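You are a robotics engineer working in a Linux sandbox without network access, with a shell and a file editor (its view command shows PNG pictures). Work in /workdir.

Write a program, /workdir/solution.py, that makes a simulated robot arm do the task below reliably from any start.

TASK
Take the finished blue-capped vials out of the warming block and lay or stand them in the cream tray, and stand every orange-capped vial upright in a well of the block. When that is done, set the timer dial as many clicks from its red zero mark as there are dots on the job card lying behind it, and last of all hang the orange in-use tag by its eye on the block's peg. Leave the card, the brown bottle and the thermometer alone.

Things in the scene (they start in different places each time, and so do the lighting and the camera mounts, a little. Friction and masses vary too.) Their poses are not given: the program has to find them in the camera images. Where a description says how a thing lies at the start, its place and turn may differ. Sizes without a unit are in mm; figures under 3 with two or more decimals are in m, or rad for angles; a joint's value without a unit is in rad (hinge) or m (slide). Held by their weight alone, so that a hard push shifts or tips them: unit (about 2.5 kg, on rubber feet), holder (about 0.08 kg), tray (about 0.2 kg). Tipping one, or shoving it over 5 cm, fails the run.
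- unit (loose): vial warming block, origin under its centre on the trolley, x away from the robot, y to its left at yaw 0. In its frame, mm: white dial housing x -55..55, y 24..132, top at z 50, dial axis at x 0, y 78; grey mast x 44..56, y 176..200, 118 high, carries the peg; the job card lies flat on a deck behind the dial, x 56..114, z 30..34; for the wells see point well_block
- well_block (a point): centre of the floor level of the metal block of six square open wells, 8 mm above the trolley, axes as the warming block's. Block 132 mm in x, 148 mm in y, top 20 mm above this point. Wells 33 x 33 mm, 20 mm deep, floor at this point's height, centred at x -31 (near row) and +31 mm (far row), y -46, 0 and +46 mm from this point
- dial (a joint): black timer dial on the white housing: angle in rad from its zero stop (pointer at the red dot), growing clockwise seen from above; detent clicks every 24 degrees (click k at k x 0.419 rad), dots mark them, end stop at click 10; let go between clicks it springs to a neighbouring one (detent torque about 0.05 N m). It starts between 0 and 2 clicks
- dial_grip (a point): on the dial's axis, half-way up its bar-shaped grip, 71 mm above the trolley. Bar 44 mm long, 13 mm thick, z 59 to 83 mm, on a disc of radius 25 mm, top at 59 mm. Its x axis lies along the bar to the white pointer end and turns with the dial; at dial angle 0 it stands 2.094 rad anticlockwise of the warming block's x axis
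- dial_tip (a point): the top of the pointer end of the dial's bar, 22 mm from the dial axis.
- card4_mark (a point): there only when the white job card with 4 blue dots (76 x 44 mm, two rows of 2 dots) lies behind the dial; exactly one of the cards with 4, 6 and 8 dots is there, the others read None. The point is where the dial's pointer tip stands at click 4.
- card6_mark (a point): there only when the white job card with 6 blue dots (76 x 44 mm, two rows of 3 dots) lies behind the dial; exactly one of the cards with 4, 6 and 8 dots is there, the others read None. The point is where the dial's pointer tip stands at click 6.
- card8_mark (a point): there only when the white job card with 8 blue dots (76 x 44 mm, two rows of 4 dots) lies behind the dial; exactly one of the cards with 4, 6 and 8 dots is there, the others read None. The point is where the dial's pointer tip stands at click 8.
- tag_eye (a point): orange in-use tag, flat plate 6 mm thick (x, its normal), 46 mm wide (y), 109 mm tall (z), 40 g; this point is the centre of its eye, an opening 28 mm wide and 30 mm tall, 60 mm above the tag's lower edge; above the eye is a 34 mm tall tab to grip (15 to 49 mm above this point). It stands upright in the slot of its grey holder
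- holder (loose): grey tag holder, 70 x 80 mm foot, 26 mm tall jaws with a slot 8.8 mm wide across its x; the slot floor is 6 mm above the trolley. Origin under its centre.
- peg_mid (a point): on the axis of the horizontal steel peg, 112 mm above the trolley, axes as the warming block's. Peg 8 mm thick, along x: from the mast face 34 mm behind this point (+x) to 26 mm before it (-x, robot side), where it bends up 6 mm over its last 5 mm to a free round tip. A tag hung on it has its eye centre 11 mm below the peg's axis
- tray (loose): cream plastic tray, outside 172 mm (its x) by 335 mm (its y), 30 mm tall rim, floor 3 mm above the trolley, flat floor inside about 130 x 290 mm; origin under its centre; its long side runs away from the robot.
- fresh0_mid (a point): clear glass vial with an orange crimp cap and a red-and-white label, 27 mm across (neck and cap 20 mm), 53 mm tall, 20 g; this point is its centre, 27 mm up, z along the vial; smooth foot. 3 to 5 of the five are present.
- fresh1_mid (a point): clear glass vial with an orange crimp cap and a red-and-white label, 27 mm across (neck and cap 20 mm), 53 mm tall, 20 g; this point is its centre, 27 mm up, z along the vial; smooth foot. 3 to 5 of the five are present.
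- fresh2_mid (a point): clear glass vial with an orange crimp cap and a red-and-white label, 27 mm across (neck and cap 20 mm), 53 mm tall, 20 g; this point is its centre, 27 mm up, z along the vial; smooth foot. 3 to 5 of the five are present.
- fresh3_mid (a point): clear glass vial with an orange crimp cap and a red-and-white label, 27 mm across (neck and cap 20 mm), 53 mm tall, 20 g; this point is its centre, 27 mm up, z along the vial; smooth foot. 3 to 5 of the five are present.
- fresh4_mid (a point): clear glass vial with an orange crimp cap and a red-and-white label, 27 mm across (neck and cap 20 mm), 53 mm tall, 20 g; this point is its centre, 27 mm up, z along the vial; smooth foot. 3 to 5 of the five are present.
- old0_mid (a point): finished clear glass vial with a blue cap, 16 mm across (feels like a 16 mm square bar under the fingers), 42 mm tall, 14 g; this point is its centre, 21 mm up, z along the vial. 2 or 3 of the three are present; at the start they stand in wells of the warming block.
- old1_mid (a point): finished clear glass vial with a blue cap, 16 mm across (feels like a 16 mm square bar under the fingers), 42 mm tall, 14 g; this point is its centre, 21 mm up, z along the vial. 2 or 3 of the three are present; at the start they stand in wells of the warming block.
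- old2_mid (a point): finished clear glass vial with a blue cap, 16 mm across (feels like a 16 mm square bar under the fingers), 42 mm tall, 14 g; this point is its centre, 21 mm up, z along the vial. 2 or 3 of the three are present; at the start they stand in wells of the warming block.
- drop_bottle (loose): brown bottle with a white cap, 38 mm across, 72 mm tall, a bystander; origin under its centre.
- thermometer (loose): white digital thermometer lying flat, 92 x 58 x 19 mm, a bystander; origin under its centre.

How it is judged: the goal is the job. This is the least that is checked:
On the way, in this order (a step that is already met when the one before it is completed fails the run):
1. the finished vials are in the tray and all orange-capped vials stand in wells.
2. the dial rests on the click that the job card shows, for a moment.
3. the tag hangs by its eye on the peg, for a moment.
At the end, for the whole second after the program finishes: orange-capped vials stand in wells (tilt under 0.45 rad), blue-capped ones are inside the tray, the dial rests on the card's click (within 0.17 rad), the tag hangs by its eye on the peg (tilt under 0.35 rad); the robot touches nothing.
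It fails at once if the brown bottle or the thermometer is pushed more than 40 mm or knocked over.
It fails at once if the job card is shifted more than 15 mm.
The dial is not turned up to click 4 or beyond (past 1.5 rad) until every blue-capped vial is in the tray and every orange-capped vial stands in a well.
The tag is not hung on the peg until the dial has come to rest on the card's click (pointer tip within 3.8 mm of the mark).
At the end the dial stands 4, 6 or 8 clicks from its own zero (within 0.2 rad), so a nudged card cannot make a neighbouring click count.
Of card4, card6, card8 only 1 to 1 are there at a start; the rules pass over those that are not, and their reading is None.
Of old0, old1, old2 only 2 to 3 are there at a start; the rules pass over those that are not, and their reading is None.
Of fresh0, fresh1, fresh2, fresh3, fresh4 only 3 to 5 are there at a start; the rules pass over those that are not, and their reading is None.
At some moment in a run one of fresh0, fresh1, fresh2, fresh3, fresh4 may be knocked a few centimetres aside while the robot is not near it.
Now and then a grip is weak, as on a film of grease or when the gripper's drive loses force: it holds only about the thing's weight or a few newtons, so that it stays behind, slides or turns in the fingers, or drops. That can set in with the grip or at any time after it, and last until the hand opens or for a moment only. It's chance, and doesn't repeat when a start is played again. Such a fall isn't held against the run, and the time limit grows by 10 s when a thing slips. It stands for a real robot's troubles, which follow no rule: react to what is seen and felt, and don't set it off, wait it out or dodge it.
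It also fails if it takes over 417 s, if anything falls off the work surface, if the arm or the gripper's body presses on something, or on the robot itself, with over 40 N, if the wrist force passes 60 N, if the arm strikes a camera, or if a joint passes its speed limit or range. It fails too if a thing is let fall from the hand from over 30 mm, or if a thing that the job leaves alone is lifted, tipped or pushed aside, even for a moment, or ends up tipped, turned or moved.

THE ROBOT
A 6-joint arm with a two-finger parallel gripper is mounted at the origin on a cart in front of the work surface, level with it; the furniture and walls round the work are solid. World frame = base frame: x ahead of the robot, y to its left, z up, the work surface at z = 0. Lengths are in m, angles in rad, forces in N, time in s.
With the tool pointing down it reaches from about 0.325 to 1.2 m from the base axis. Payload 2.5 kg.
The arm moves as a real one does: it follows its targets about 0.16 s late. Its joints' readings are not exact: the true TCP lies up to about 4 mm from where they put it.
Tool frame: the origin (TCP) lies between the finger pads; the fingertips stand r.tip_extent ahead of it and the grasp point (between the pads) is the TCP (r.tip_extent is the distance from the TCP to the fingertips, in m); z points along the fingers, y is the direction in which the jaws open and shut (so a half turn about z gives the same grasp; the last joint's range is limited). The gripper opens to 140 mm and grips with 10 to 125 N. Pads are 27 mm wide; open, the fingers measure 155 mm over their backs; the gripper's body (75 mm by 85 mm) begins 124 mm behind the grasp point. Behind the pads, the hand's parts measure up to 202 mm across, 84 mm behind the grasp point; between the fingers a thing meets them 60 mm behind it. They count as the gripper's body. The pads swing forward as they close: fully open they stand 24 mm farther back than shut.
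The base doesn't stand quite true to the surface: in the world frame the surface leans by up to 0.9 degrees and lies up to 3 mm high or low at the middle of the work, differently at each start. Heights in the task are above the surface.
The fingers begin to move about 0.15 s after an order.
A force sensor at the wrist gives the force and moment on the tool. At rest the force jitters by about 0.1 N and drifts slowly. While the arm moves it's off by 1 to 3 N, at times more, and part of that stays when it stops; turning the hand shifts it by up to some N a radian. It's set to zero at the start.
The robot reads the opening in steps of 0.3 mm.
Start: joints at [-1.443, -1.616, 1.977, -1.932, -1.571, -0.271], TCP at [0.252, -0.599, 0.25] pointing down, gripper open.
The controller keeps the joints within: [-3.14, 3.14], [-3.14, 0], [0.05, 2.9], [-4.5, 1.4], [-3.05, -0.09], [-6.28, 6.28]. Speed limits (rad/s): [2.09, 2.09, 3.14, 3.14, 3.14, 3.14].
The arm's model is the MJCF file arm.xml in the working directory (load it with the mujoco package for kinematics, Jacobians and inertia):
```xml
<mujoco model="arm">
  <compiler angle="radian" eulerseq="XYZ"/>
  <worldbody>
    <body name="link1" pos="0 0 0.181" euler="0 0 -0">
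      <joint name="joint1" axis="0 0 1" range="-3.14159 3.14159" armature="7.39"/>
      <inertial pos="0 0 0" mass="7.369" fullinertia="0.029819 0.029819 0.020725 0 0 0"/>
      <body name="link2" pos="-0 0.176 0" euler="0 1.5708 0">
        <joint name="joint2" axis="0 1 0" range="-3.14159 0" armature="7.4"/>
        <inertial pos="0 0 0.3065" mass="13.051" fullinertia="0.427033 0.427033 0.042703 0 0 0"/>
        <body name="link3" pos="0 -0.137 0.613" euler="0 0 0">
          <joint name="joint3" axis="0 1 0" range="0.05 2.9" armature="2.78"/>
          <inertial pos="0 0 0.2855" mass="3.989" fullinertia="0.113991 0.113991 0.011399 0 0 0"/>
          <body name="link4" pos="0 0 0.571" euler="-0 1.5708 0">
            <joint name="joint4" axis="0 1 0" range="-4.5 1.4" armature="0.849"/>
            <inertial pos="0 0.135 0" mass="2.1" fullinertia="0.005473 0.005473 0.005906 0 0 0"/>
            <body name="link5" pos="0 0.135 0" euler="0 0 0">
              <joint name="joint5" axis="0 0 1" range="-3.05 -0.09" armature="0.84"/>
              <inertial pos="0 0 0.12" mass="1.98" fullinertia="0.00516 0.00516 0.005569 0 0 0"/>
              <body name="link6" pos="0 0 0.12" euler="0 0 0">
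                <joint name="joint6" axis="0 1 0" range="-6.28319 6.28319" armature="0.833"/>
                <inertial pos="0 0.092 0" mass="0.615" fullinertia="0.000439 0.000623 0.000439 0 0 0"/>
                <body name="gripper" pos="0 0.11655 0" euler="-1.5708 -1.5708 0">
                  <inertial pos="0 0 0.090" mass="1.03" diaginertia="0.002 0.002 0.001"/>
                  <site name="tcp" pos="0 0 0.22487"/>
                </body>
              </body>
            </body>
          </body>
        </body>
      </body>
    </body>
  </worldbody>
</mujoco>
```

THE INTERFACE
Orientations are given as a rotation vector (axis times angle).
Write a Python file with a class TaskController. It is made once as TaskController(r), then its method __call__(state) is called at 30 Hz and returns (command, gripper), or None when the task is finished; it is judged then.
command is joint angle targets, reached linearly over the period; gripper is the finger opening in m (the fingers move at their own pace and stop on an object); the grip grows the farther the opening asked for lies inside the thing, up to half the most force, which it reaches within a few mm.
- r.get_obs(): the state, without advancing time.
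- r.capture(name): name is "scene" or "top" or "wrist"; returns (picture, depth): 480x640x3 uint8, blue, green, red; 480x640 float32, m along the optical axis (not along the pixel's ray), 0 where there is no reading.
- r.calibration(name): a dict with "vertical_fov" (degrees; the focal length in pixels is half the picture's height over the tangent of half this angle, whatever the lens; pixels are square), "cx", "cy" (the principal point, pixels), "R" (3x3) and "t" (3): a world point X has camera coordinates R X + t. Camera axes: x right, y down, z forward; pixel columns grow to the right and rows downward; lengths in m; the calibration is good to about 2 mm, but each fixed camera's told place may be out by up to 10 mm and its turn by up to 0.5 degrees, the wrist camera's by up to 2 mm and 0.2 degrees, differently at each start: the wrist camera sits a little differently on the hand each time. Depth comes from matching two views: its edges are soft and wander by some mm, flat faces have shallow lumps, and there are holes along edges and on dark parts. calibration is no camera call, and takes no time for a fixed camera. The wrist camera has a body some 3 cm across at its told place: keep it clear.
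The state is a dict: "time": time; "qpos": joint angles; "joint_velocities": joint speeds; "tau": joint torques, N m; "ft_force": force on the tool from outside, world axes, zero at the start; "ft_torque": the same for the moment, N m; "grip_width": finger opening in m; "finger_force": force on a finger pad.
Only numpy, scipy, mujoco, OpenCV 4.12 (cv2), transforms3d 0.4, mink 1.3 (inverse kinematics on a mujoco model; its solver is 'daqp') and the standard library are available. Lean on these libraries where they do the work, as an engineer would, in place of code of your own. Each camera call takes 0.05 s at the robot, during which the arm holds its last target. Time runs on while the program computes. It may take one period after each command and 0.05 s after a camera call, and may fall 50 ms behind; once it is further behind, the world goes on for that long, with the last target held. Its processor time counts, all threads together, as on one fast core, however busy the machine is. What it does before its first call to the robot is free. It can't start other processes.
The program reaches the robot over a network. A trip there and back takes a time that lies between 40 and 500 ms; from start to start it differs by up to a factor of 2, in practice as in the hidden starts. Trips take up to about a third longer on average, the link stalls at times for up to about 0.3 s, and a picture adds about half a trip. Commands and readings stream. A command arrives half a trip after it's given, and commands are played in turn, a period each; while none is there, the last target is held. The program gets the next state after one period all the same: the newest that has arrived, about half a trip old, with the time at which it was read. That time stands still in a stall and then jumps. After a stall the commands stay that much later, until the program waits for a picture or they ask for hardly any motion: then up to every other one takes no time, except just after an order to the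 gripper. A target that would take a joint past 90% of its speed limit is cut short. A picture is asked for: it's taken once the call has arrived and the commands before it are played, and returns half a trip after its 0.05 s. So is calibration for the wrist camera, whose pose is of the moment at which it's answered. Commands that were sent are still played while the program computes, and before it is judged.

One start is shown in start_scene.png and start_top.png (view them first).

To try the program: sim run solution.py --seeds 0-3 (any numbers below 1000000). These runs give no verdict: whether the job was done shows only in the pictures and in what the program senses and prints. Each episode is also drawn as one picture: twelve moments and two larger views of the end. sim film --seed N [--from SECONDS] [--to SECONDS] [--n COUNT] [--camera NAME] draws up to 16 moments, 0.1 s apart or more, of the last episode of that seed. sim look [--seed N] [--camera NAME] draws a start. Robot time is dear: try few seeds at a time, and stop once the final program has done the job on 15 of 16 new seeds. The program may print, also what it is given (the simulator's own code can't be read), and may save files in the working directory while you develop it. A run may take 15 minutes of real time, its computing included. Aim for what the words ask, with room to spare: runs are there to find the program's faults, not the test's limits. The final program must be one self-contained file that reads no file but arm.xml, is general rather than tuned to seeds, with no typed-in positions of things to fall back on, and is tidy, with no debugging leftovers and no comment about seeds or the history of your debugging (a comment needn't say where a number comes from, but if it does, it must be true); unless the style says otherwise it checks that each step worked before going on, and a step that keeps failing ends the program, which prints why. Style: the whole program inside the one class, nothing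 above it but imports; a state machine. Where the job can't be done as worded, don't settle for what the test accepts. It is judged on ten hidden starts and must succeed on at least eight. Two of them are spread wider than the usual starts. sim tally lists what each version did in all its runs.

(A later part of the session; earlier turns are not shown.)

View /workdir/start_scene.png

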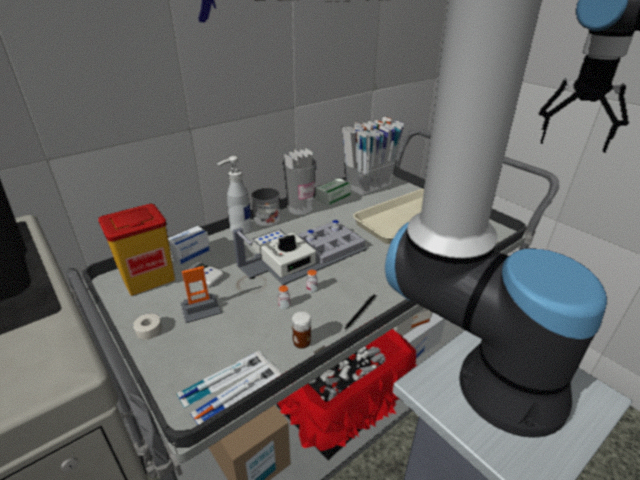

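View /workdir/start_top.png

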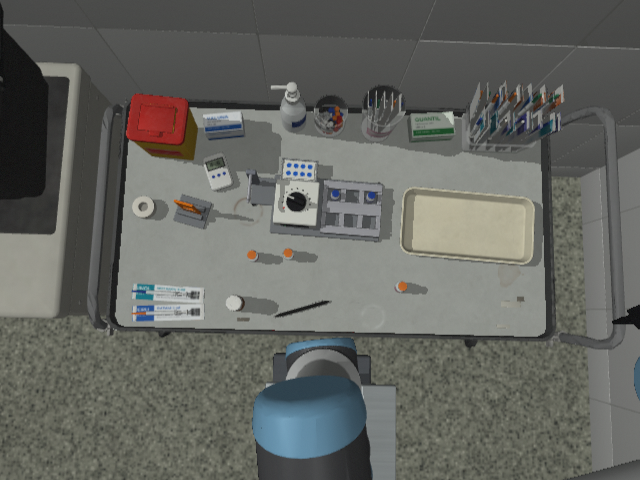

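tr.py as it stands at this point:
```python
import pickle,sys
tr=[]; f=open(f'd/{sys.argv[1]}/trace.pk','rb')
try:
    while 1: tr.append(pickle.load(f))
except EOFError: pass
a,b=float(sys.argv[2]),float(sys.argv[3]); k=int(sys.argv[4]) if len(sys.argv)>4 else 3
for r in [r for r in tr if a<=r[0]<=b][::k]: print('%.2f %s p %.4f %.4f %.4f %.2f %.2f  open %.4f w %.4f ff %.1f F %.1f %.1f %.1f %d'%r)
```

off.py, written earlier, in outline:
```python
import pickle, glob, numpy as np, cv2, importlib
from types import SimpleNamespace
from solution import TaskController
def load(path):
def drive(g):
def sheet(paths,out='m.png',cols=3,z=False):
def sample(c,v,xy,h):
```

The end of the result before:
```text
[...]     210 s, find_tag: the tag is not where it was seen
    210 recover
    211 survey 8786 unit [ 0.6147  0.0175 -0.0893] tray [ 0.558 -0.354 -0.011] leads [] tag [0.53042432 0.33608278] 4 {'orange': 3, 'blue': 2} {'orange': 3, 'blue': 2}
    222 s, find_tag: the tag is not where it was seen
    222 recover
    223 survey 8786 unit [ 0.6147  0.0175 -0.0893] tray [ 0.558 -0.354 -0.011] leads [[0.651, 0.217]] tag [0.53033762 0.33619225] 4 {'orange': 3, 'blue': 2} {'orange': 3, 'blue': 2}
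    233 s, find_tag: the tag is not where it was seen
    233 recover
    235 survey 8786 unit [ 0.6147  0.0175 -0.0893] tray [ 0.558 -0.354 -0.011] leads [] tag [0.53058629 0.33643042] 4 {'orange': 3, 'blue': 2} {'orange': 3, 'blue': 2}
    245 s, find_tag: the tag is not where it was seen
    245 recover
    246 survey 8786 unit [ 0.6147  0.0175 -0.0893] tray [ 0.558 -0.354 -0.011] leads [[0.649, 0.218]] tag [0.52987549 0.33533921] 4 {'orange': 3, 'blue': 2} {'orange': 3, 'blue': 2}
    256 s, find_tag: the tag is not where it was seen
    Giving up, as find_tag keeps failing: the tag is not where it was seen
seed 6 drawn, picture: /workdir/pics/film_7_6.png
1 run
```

```bash
cd /workdir; python tr.py 8786 84.5 97 5; python tr.py 8786 184.5 187.5 2; python -c "
from off import *
fs=sorted(glob.glob('d/8786/*.pkl')); t=[f for f in fs if 'find_tag' in f]; sheet([t[0],t[1],t[2]]+[f for f in fs if 'pick' in f][:3])"
```

View /workdir/m.png

```text
84.51 pick p 0.4368 -0.0418 0.0627 1.14 0.79  open 0.0490 w 0.0489 ff 0.0 F -2.4 -3.2 -1.6 0
84.67 pick p 0.4370 -0.0412 0.0620 1.14 0.79  open 0.0490 w 0.0489 ff 0.0 F -2.9 -0.3 -1.8 0
84.83 pick p 0.4399 -0.0350 0.0552 1.14 0.79  open 0.0490 w 0.0489 ff 0.0 F -3.3 -1.4 -1.0 0
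84.99 pick p 0.4454 -0.0232 0.0422 1.14 0.79  open 0.0490 w 0.0489 ff 0.0 F -2.6 -1.6 -1.2 0
85.17 pick p 0.4501 -0.0130 0.0309 1.14 0.79  open 0.0490 w 0.0489 ff 0.0 F -3.5 -1.3 -1.0 0
85.33 pick p 0.4517 -0.0097 0.0273 1.14 0.79  open 0.0490 w 0.0489 ff 0.0 F -1.5 -1.3 -0.8 0
85.51 pick p 0.4517 -0.0097 0.0273 1.14 0.79  open 0.0490 w 0.0489 ff 0.0 F -2.2 -1.3 -0.8 0
85.67 pick p 0.4517 -0.0097 0.0273 1.14 0.79  open 0.0490 w 0.0489 ff 0.0 F -2.8 -1.2 -1.7 0
85.81 pick p 0.4517 -0.0097 0.0273 1.14 0.79  open 0.0490 w 0.0489 ff 0.0 F -2.6 -1.4 -0.8 0
86.00 pick p 0.4517 -0.0097 0.0273 1.14 0.79  open 0.0490 w 0.0489 ff 0.0 F -2.4 -1.6 -0.6 0
86.17 pick p 0.4517 -0.0097 0.0273 1.14 0.79  open 0.0230 w 0.0489 ff 0.0 F -2.5 -1.5 -0.7 0
86.32 pick p 0.4517 -0.0097 0.0273 1.14 0.79  open 0.0230 w 0.0489 ff 0.0 F -2.5 -1.5 -0.6 0
86.45 pick p 0.4517 -0.0097 0.0273 1.14 0.79  open 0.0230 w 0.0482 ff 0.0 F -2.5 -1.5 -0.6 0
86.64 pick p 0.4517 -0.0097 0.0273 1.14 0.79  open 0.0230 w 0.0243 ff 37.9 F -3.1 -1.4 2.5 0
86.83 pick p 0.4517 -0.0097 0.0303 1.14 0.79  open 0.0230 w 0.0243 ff 37.9 F -3.1 -1.6 2.5 1
86.99 pick p 0.4517 -0.0097 0.0461 1.14 0.79  open 0.0230 w 0.0243 ff 37.9 F -3.0 -1.4 2.4 1
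87.17 pick p 0.4517 -0.0097 0.0599 1.14 0.79  open 0.0230 w 0.0243 ff 37.8 F -2.7 -1.3 -1.6 1
87.33 pick p 0.4517 -0.0097 0.0613 1.14 0.79  open 0.0230 w 0.0243 ff 37.8 F -1.9 -2.1 -2.3 1
87.51 pick p 0.4517 -0.0097 0.0613 1.14 0.79  open 0.0230 w 0.0243 ff 37.8 F -2.4 -1.4 -0.4 1
87.67 pick p 0.4517 -0.0097 0.0613 1.14 0.79  open 0.0230 w 0.0243 ff 37.8 F -2.5 -2.4 -0.6 1
87.83 pick p 0.4517 -0.0097 0.0613 1.14 0.79  open 0.0230 w 0.0243 ff 37.8 F -2.7 -1.5 -1.1 1
88.44 set_down p 0.4517 -0.0097 0.0597 1.14 0.79  open 0.0230 w 0.0243 ff 37.8 F -2.6 -1.5 -1.1 1
88.61 set_down p 0.4517 -0.0097 0.0597 1.14 0.77  open 0.0230 w 0.0243 ff 37.8 F -2.6 -1.5 -1.1 1
88.78 set_down p 0.4517 -0.0097 0.0597 1.14 0.72  open 0.0230 w 0.0243 ff 37.8 F -2.6 -1.6 -1.2 1
88.94 set_down p 0.4517 -0.0097 0.0597 1.14 0.63  open 0.0230 w 0.0243 ff 37.8 F -2.6 -1.7 -1.2 1
89.15 set_down p 0.4517 -0.0097 0.0597 1.14 0.50  open 0.0230 w 0.0243 ff 37.8 F -2.8 -2.0 -1.5 1
89.31 set_down p 0.4517 -0.0097 0.0597 1.14 0.36  open 0.0230 w 0.0243 ff 37.8 F -2.7 -1.8 -1.6 1
89.45 set_down p 0.4517 -0.0097 0.0597 1.14 0.23  open 0.0230 w 0.0243 ff 37.8 F -3.6 -2.4 -1.0 1
89.63 set_down p 0.4517 -0.0097 0.0597 1.14 0.12  open 0.0230 w 0.0243 ff 37.8 F -2.8 -1.4 -0.4 1
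89.81 set_down p 0.4517 -0.0097 0.0597 1.14 0.04  open 0.0230 w 0.0243 ff 37.8 F -2.9 -1.5 -1.1 1
89.97 set_down p 0.4517 -0.0097 0.0597 1.14 0.01  open 0.0230 w 0.0243 ff 37.8 F -3.5 -2.9 -1.2 1
90.11 set_down p 0.4517 -0.0097 0.0597 1.14 0.00  open 0.0230 w 0.0243 ff 37.8 F -2.4 -2.0 -0.9 1
90.29 set_down p 0.4527 -0.0066 0.0597 1.21 0.00  open 0.0230 w 0.0243 ff 37.8 F -2.7 -1.9 -0.4 1
90.47 set_down p 0.4560 0.0042 0.0597 1.45 0.00  open 0.0230 w 0.0243 ff 37.8 F -2.7 -2.1 -0.6 1
90.62 set_down p 0.4586 0.0126 0.0597 1.64 0.00  open 0.0230 w 0.0243 ff 37.8 F -2.7 -2.7 0.2 1
90.78 set_down p 0.4588 0.0134 0.0597 1.66 -0.00  open 0.0230 w 0.0243 ff 37.8 F -1.8 -3.0 -0.6 1
90.98 set_down p 0.4588 0.0134 0.0597 1.66 -0.02  open 0.0230 w 0.0243 ff 37.8 F -1.5 -2.4 0.2 1
91.14 set_down p 0.4588 0.0134 0.0597 1.66 -0.07  open 0.0230 w 0.0243 ff 37.8 F -2.7 -3.5 0.4 1
91.30 set_down p 0.4588 0.0134 0.0597 1.66 -0.16  open 0.0230 w 0.0243 ff 37.8 F -2.2 -3.5 -0.2 1
91.48 set_down p 0.4588 0.0134 0.0597 1.66 -0.28  open 0.0230 w 0.0243 ff 37.8 F -2.6 -3.9 -0.2 1
91.65 set_down p 0.4588 0.0134 0.0597 1.66 -0.42  open 0.0230 w 0.0243 ff 37.8 F -2.2 -4.1 -0.9 1
91.81 set_down p 0.4588 0.0134 0.0597 1.66 -0.56  open 0.0230 w 0.0243 ff 37.8 F -3.1 -4.0 0.2 1
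91.97 set_down p 0.4588 0.0134 0.0597 1.66 -0.67  open 0.0230 w 0.0243 ff 37.8 F -1.1 -4.6 -0.1 1
92.15 set_down p 0.4588 0.0134 0.0597 1.66 -0.74  open 0.0230 w 0.0243 ff 37.8 F -2.0 -2.2 0.7 1
92.32 set_down p 0.4588 0.0134 0.0597 1.66 -0.78  open 0.0230 w 0.0243 ff 37.8 F -3.3 -3.2 1.0 1
92.42 set_down p 0.4588 0.0134 0.0597 1.66 -0.79  open 0.0230 w 0.0243 ff 37.8 F -3.1 -2.9 0.5 1
92.62 set_down p 0.4588 0.0134 0.0557 1.66 -0.79  open 0.0230 w 0.0243 ff 37.8 F -2.3 -2.9 0.5 1
92.80 set_down p 0.4588 0.0134 0.0435 1.66 -0.79  open 0.0230 w 0.0243 ff 37.8 F -2.3 -3.2 0.6 1
92.87 set_down p 0.4588 0.0134 0.0375 1.66 -0.79  open 0.0230 w 0.0243 ff 37.8 F -2.2 -3.5 0.5 1
93.15 set_down p 0.4588 0.0134 0.0374 1.66 -0.79  open 0.0230 w 0.0243 ff 37.8 F -2.1 -2.8 -0.2 1
93.20 set_down p 0.4588 0.0134 0.0374 1.66 -0.79  open 0.0230 w 0.0243 ff 37.8 F -2.3 -2.9 1.1 1
93.47 set_down p 0.4588 0.0134 0.0374 1.66 -0.79  open 0.0230 w 0.0243 ff 37.8 F -2.1 -3.2 0.9 1
93.65 set_down p 0.4588 0.0134 0.0374 1.66 -0.79  open 0.0230 w 0.0243 ff 37.8 F -2.3 -3.2 0.9 1
93.82 set_down p 0.4588 0.0134 0.0372 1.66 -0.79  open 0.0230 w 0.0243 ff 37.8 F -2.2 -3.5 1.2 1
93.97 set_down p 0.4588 0.0134 0.0365 1.66 -0.79  open 0.0230 w 0.0243 ff 37.8 F -2.2 -3.5 1.2 1
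94.12 set_down p 0.4588 0.0134 0.0358 1.66 -0.79  open 0.0230 w 0.0243 ff 37.8 F -2.2 -3.5 1.2 1
94.30 set_down p 0.4588 0.0134 0.0352 1.66 -0.79  open 0.0230 w 0.0243 ff 37.8 F -2.2 -3.8 0.9 1
94.47 set_down p 0.4588 0.0134 0.0345 1.66 -0.79  open 0.0230 w 0.0243 ff 37.8 F -2.2 -3.5 1.4 1
94.63 set_down p 0.4588 0.0134 0.0338 1.66 -0.79  open 0.0230 w 0.0243 ff 37.8 F -2.3 -3.6 1.1 1
94.78 set_down p 0.4588 0.0134 0.0332 1.66 -0.79  open 0.0230 w 0.0243 ff 37.8 F -2.1 -3.5 1.1 1
94.97 set_down p 0.4588 0.0134 0.0325 1.66 -0.79  open 0.0230 w 0.0243 ff 37.8 F -1.9 -3.3 1.0 1
95.08 set_down p 0.4588 0.0134 0.0318 1.66 -0.79  open 0.0230 w 0.0243 ff 37.8 F -2.5 -3.4 1.1 1
95.32 set_down p 0.4588 0.0134 0.0312 1.66 -0.79  open 0.0230 w 0.0243 ff 37.8 F -2.3 -3.2 1.2 1
95.47 set_down p 0.4588 0.0134 0.0305 1.66 -0.79  open 0.0230 w 0.0243 ff 37.8 F -2.3 -3.3 1.2 1
95.63 set_down p 0.4588 0.0134 0.0298 1.66 -0.79  open 0.0230 w 0.0243 ff 37.8 F -2.4 -3.4 1.2 1
95.78 set_down p 0.4588 0.0134 0.0294 1.66 -0.79  open 0.0230 w 0.0243 ff 37.8 F -2.4 -3.3 1.3 1
95.96 set_down p 0.4588 0.0134 0.0294 1.66 -0.79  open 0.0230 w 0.0243 ff 37.8 F -2.2 -3.5 1.2 1
96.15 set_down p 0.4588 0.0134 0.0295 1.66 -0.79  open 0.0230 w 0.0243 ff 38.1 F -3.0 -2.7 6.1 1
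96.31 set_down p 0.4588 0.0134 0.0308 1.66 -0.79  open 0.0230 w 0.0243 ff 38.3 F -3.8 -2.7 9.0 1
96.47 set_down p 0.4588 0.0134 0.0309 1.66 -0.79  open 0.0230 w 0.0243 ff 38.3 F -4.1 -2.5 9.6 1
96.65 set_down p 0.4588 0.0134 0.0309 1.66 -0.79  open 0.0230 w 0.0243 ff 37.8 F -2.5 -3.4 1.0 1
96.80 set_down p 0.4588 0.0134 0.0309 1.66 -0.79  open 0.0230 w 0.0243 ff 37.8 F -2.5 -3.5 1.1 1
96.97 set_down p 0.4588 0.0134 0.0309 1.66 -0.79  open 0.0383 w 0.0243 ff 37.8 F -2.2 -3.4 1.0 0
184.52 pick p 0.5312 0.3377 0.1027 1.39 0.00  open 0.0280 w 0.0280 ff 0.0 F -2.1 -2.6 0.2 0
184.59 pick p 0.5312 0.3377 0.1027 1.39 0.00  open 0.0280 w 0.0280 ff 0.0 F -2.4 -3.0 -0.3 0
184.67 pick p 0.5312 0.3377 0.1027 1.39 0.00  open 0.0020 w 0.0280 ff 0.0 F -2.4 -2.9 -0.0 0
184.73 pick p 0.5312 0.3377 0.1027 1.39 0.00  open 0.0020 w 0.0280 ff 0.0 F -2.4 -2.9 -0.0 0
184.79 pick p 0.5312 0.3377 0.1027 1.39 0.00  open 0.0020 w 0.0280 ff 0.0 F -2.4 -3.0 -0.0 0
184.86 pick p 0.5312 0.3377 0.1027 1.39 0.00  open 0.0020 w 0.0280 ff 0.0 F -2.4 -3.0 -0.1 0
184.93 pick p 0.5312 0.3377 0.1027 1.39 0.00  open 0.0020 w 0.0280 ff 0.0 F -2.6 -2.9 -0.0 0
184.98 pick p 0.5312 0.3377 0.1027 1.39 0.00  open 0.0020 w 0.0280 ff 0.0 F -2.6 -2.9 -0.0 0
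185.03 pick p 0.5312 0.3377 0.1027 1.39 0.00  open 0.0020 w 0.0280 ff 0.0 F -2.5 -3.0 -0.0 0
185.13 pick p 0.5312 0.3377 0.1027 1.39 0.00  open 0.0020 w 0.0078 ff 0.1 F -2.5 -2.9 -0.1 0
185.20 pick p 0.5312 0.3377 0.1027 1.39 0.00  open 0.0020 w 0.0040 ff 52.4 F -2.3 -2.9 1.3 0
185.26 pick p 0.5312 0.3377 0.1027 1.39 0.00  open 0.0020 w 0.0040 ff 52.5 F -2.4 -2.8 1.5 0
185.32 pick p 0.5312 0.3377 0.1027 1.39 0.00  open 0.0020 w 0.0040 ff 52.5 F -2.3 -2.8 1.7 0
185.34 pick p 0.5312 0.3377 0.1031 1.39 0.00  open 0.0020 w 0.0040 ff 52.5 F -2.4 -2.6 1.4 1
185.41 pick p 0.5312 0.3377 0.1057 1.39 0.00  open 0.0020 w 0.0047 ff 32.9 F -2.5 -2.8 -0.2 1
185.53 pick p 0.5312 0.3377 0.1108 1.39 0.00  open 0.0020 w 0.0061 ff 2.1 F -2.6 -2.9 -0.2 1
185.59 pick p 0.5312 0.3377 0.1178 1.39 0.00  open 0.0020 w 0.0061 ff 2.0 F -2.5 -2.8 -0.1 1
185.66 pick p 0.5312 0.3377 0.1252 1.39 0.00  open 0.0020 w 0.0061 ff 2.0 F -2.5 -2.9 -0.1 1
185.71 pick p 0.5312 0.3377 0.1314 1.39 0.00  open 0.0020 w 0.0061 ff 2.0 F -2.6 -2.9 -0.2 1
185.80 pick p 0.5312 0.3377 0.1353 1.39 0.00  open 0.0020 w 0.0061 ff 1.9 F -2.8 -2.8 -0.7 1
185.86 pick p 0.5312 0.3377 0.1366 1.39 0.00  open 0.0020 w 0.0061 ff 1.9 F -2.6 -2.5 -0.9 1
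185.93 pick p 0.5312 0.3377 0.1367 1.39 0.00  open 0.0020 w 0.0061 ff 1.7 F -3.3 -2.6 -1.1 1
185.99 pick p 0.5312 0.3377 0.1367 1.39 0.00  open 0.0020 w 0.0061 ff 1.5 F -2.8 -1.7 -1.0 1
186.03 pick p 0.5312 0.3377 0.1367 1.39 0.00  open 0.0020 w 0.0061 ff 1.4 F -2.4 -2.4 -0.9 1
186.13 pick p 0.5312 0.3377 0.1367 1.39 0.00  open 0.0020 w 0.0057 ff 1.8 F -3.3 -2.1 -1.0 1
186.18 pick p 0.5312 0.3377 0.1367 1.39 0.00  open 0.0020 w 0.0057 ff 1.9 F -2.5 -3.2 -0.4 1
186.24 pick p 0.5312 0.3377 0.1367 1.39 0.00  open 0.0020 w 0.0057 ff 1.8 F -2.9 -2.6 -0.8 1
186.27 pick p 0.5312 0.3377 0.1367 1.39 0.00  open 0.0020 w 0.0034 ff 0.0 F -2.9 -2.7 0.0 1
186.39 pick p 0.5312 0.3377 0.1367 1.39 0.00  open 0.0020 w 0.0020 ff 0.0 F -2.5 -3.0 -0.5 1
186.44 pick p 0.5312 0.3377 0.1367 1.39 0.00  open 0.0020 w 0.0020 ff 0.0 F -2.3 -2.9 -0.3 1
186.52 pick p 0.5312 0.3377 0.1367 1.39 0.00  open 0.0020 w 0.0020 ff 0.0 F -2.5 -3.0 -0.3 1
187.07 recover p 0.5312 0.3377 0.1374 1.39 0.00  open 0.0160 w 0.0020 ff 0.0 F -2.5 -2.9 -0.4 0
187.17 recover p 0.5312 0.3377 0.1374 1.39 0.00  open 0.0160 w 0.0020 ff 0.0 F -2.5 -3.0 -0.4 0
187.23 recover p 0.5312 0.3377 0.1374 1.39 0.00  open 0.0160 w 0.0020 ff 0.0 F -2.5 -3.0 -0.5 0
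187.30 recover p 0.5312 0.3377 0.1374 1.39 0.00  open 0.0160 w 0.0020 ff 0.0 F -2.5 -3.0 -0.4 0
187.34 recover p 0.5312 0.3377 0.1374 1.39 0.00  open 0.0160 w 0.0020 ff 0.0 F -2.5 -3.0 -0.4 0
187.41 recover p 0.5312 0.3377 0.1374 1.39 0.00  open 0.0160 w 0.0020 ff 0.0 F -2.5 -2.9 -0.3 0
187.49 recover p 0.5312 0.3377 0.1374 1.39 0.00  open 0.0160 w 0.0030 ff 0.0 F -2.5 -3.0 -0.4 0
```

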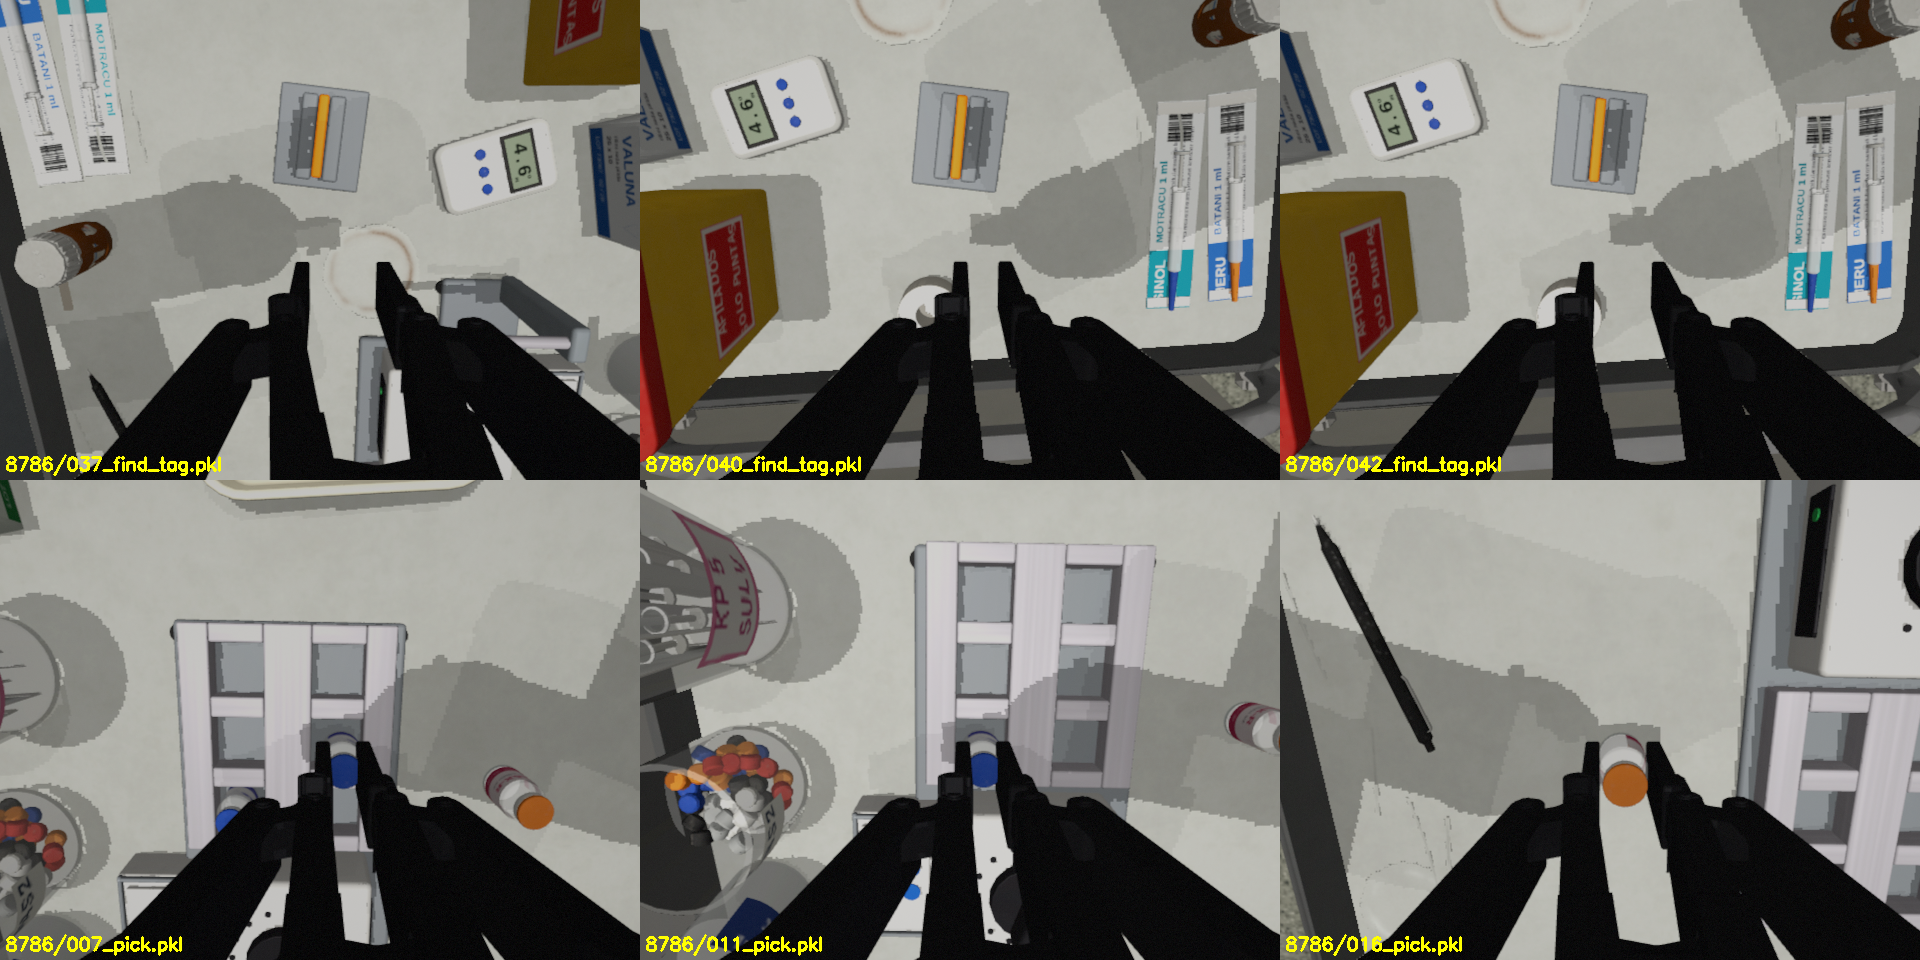

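```bash
cd /workdir; cat > acc.py <<'E'
from off import *
import sys
np.set_printoptions(suppress=True,linewidth=200)
for id in sys.argv[1:]:
  fs=sorted(glob.glob(f'd/{id}/*.pkl'))
  for f in fs:
    if 'well' in f or f==[g for g in fs if 'block' in g][-1]:
        c=load(f); v=drive(c.wrist_view('well' in f)); print(f,c.pose[3].round(2),'welloff',welloff(c,v),end=' ')
        if 'block' in f:
            for cap in c.find_caps(v,'orange'):
                d=c.to_frame(c.unit,cap[:2])-c.WELLS; print((d[np.argmin(np.abs(d).sum(1))]*1e3).round(1),end=' ')
        else:
            g=v.image[240:280,305:316,1].astype(float); g=np.median(g,1); r=240+np.argmin(np.diff(g))+.5
            ray=(v.rays[int(r),310]+v.rays[int(r)+1,310])/2@v.axes; e=(v.eye-v.tcp)@v.axes
            print('tip row',r,'x %.1f'%(1e3*(e[0]+ray[0]*(.0188-e[2])/ray[2])),end='')
        print()
E
python acc.py 8786; python - <<'E'
from off import *
for f in sorted(glob.glob('d/8786/*find_tag.pkl'))[:3]+sorted(glob.glob('d/4826/*find_tag.pkl')):
    c=load(f); v=drive(c.wrist_view()); m=cv2.inRange(v.hsv,(5,120,100),(24,255,255)); m[:,:250]=0; m[:,400:]=0; m=m>0
    print(np.percentile(v.hsv[m],[10,50,90],axis=0).tolist(), np.percentile(v.points[m&v.valid][:,2],[50,90,98]))
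E
```

```text
d/8786/023_put_in_well.pkl 1.48 welloff [-0.8  1.5] tip row 261.5 x 13.3
d/8786/027_put_in_well.pkl 1.48 welloff [-0.5  1.6] tip row 261.5 x 13.3
d/8786/031_put_in_well.pkl 1.48 welloff [-0.5  1.2] tip row 261.5 x 13.3
d/8786/034_inspect_block.pkl -0.09 welloff [2.1 1.3] [-0.8 -0.8] [0.4 0. ] [0.1 0.2] 
[[13.0, 193.0, 160.4], [19.0, 209.0, 198.0], [21.0, 230.60000000000002, 199.0]] [0.11178969 0.11499567 0.11575842]
[[14.0, 193.0, 169.0], [20.0, 205.0, 203.0], [21.0, 227.0, 204.0]] [0.11299616 0.11520098 0.11592848]
[[14.0, 186.7, 170.0], [20.0, 204.0, 203.0], [21.0, 226.0, 204.0]] [0.11243336 0.11516659 0.11584106]
[[11.0, 142.0, 160.0], [14.0, 182.0, 232.0], [15.0, 186.0, 239.5]] [0.11259158 0.11528843 0.11601449]
[[12.0, 167.0, 186.0], [14.0, 187.0, 224.0], [15.0, 190.0, 228.0]] [0.14891529 0.15070418 0.15129292]
```

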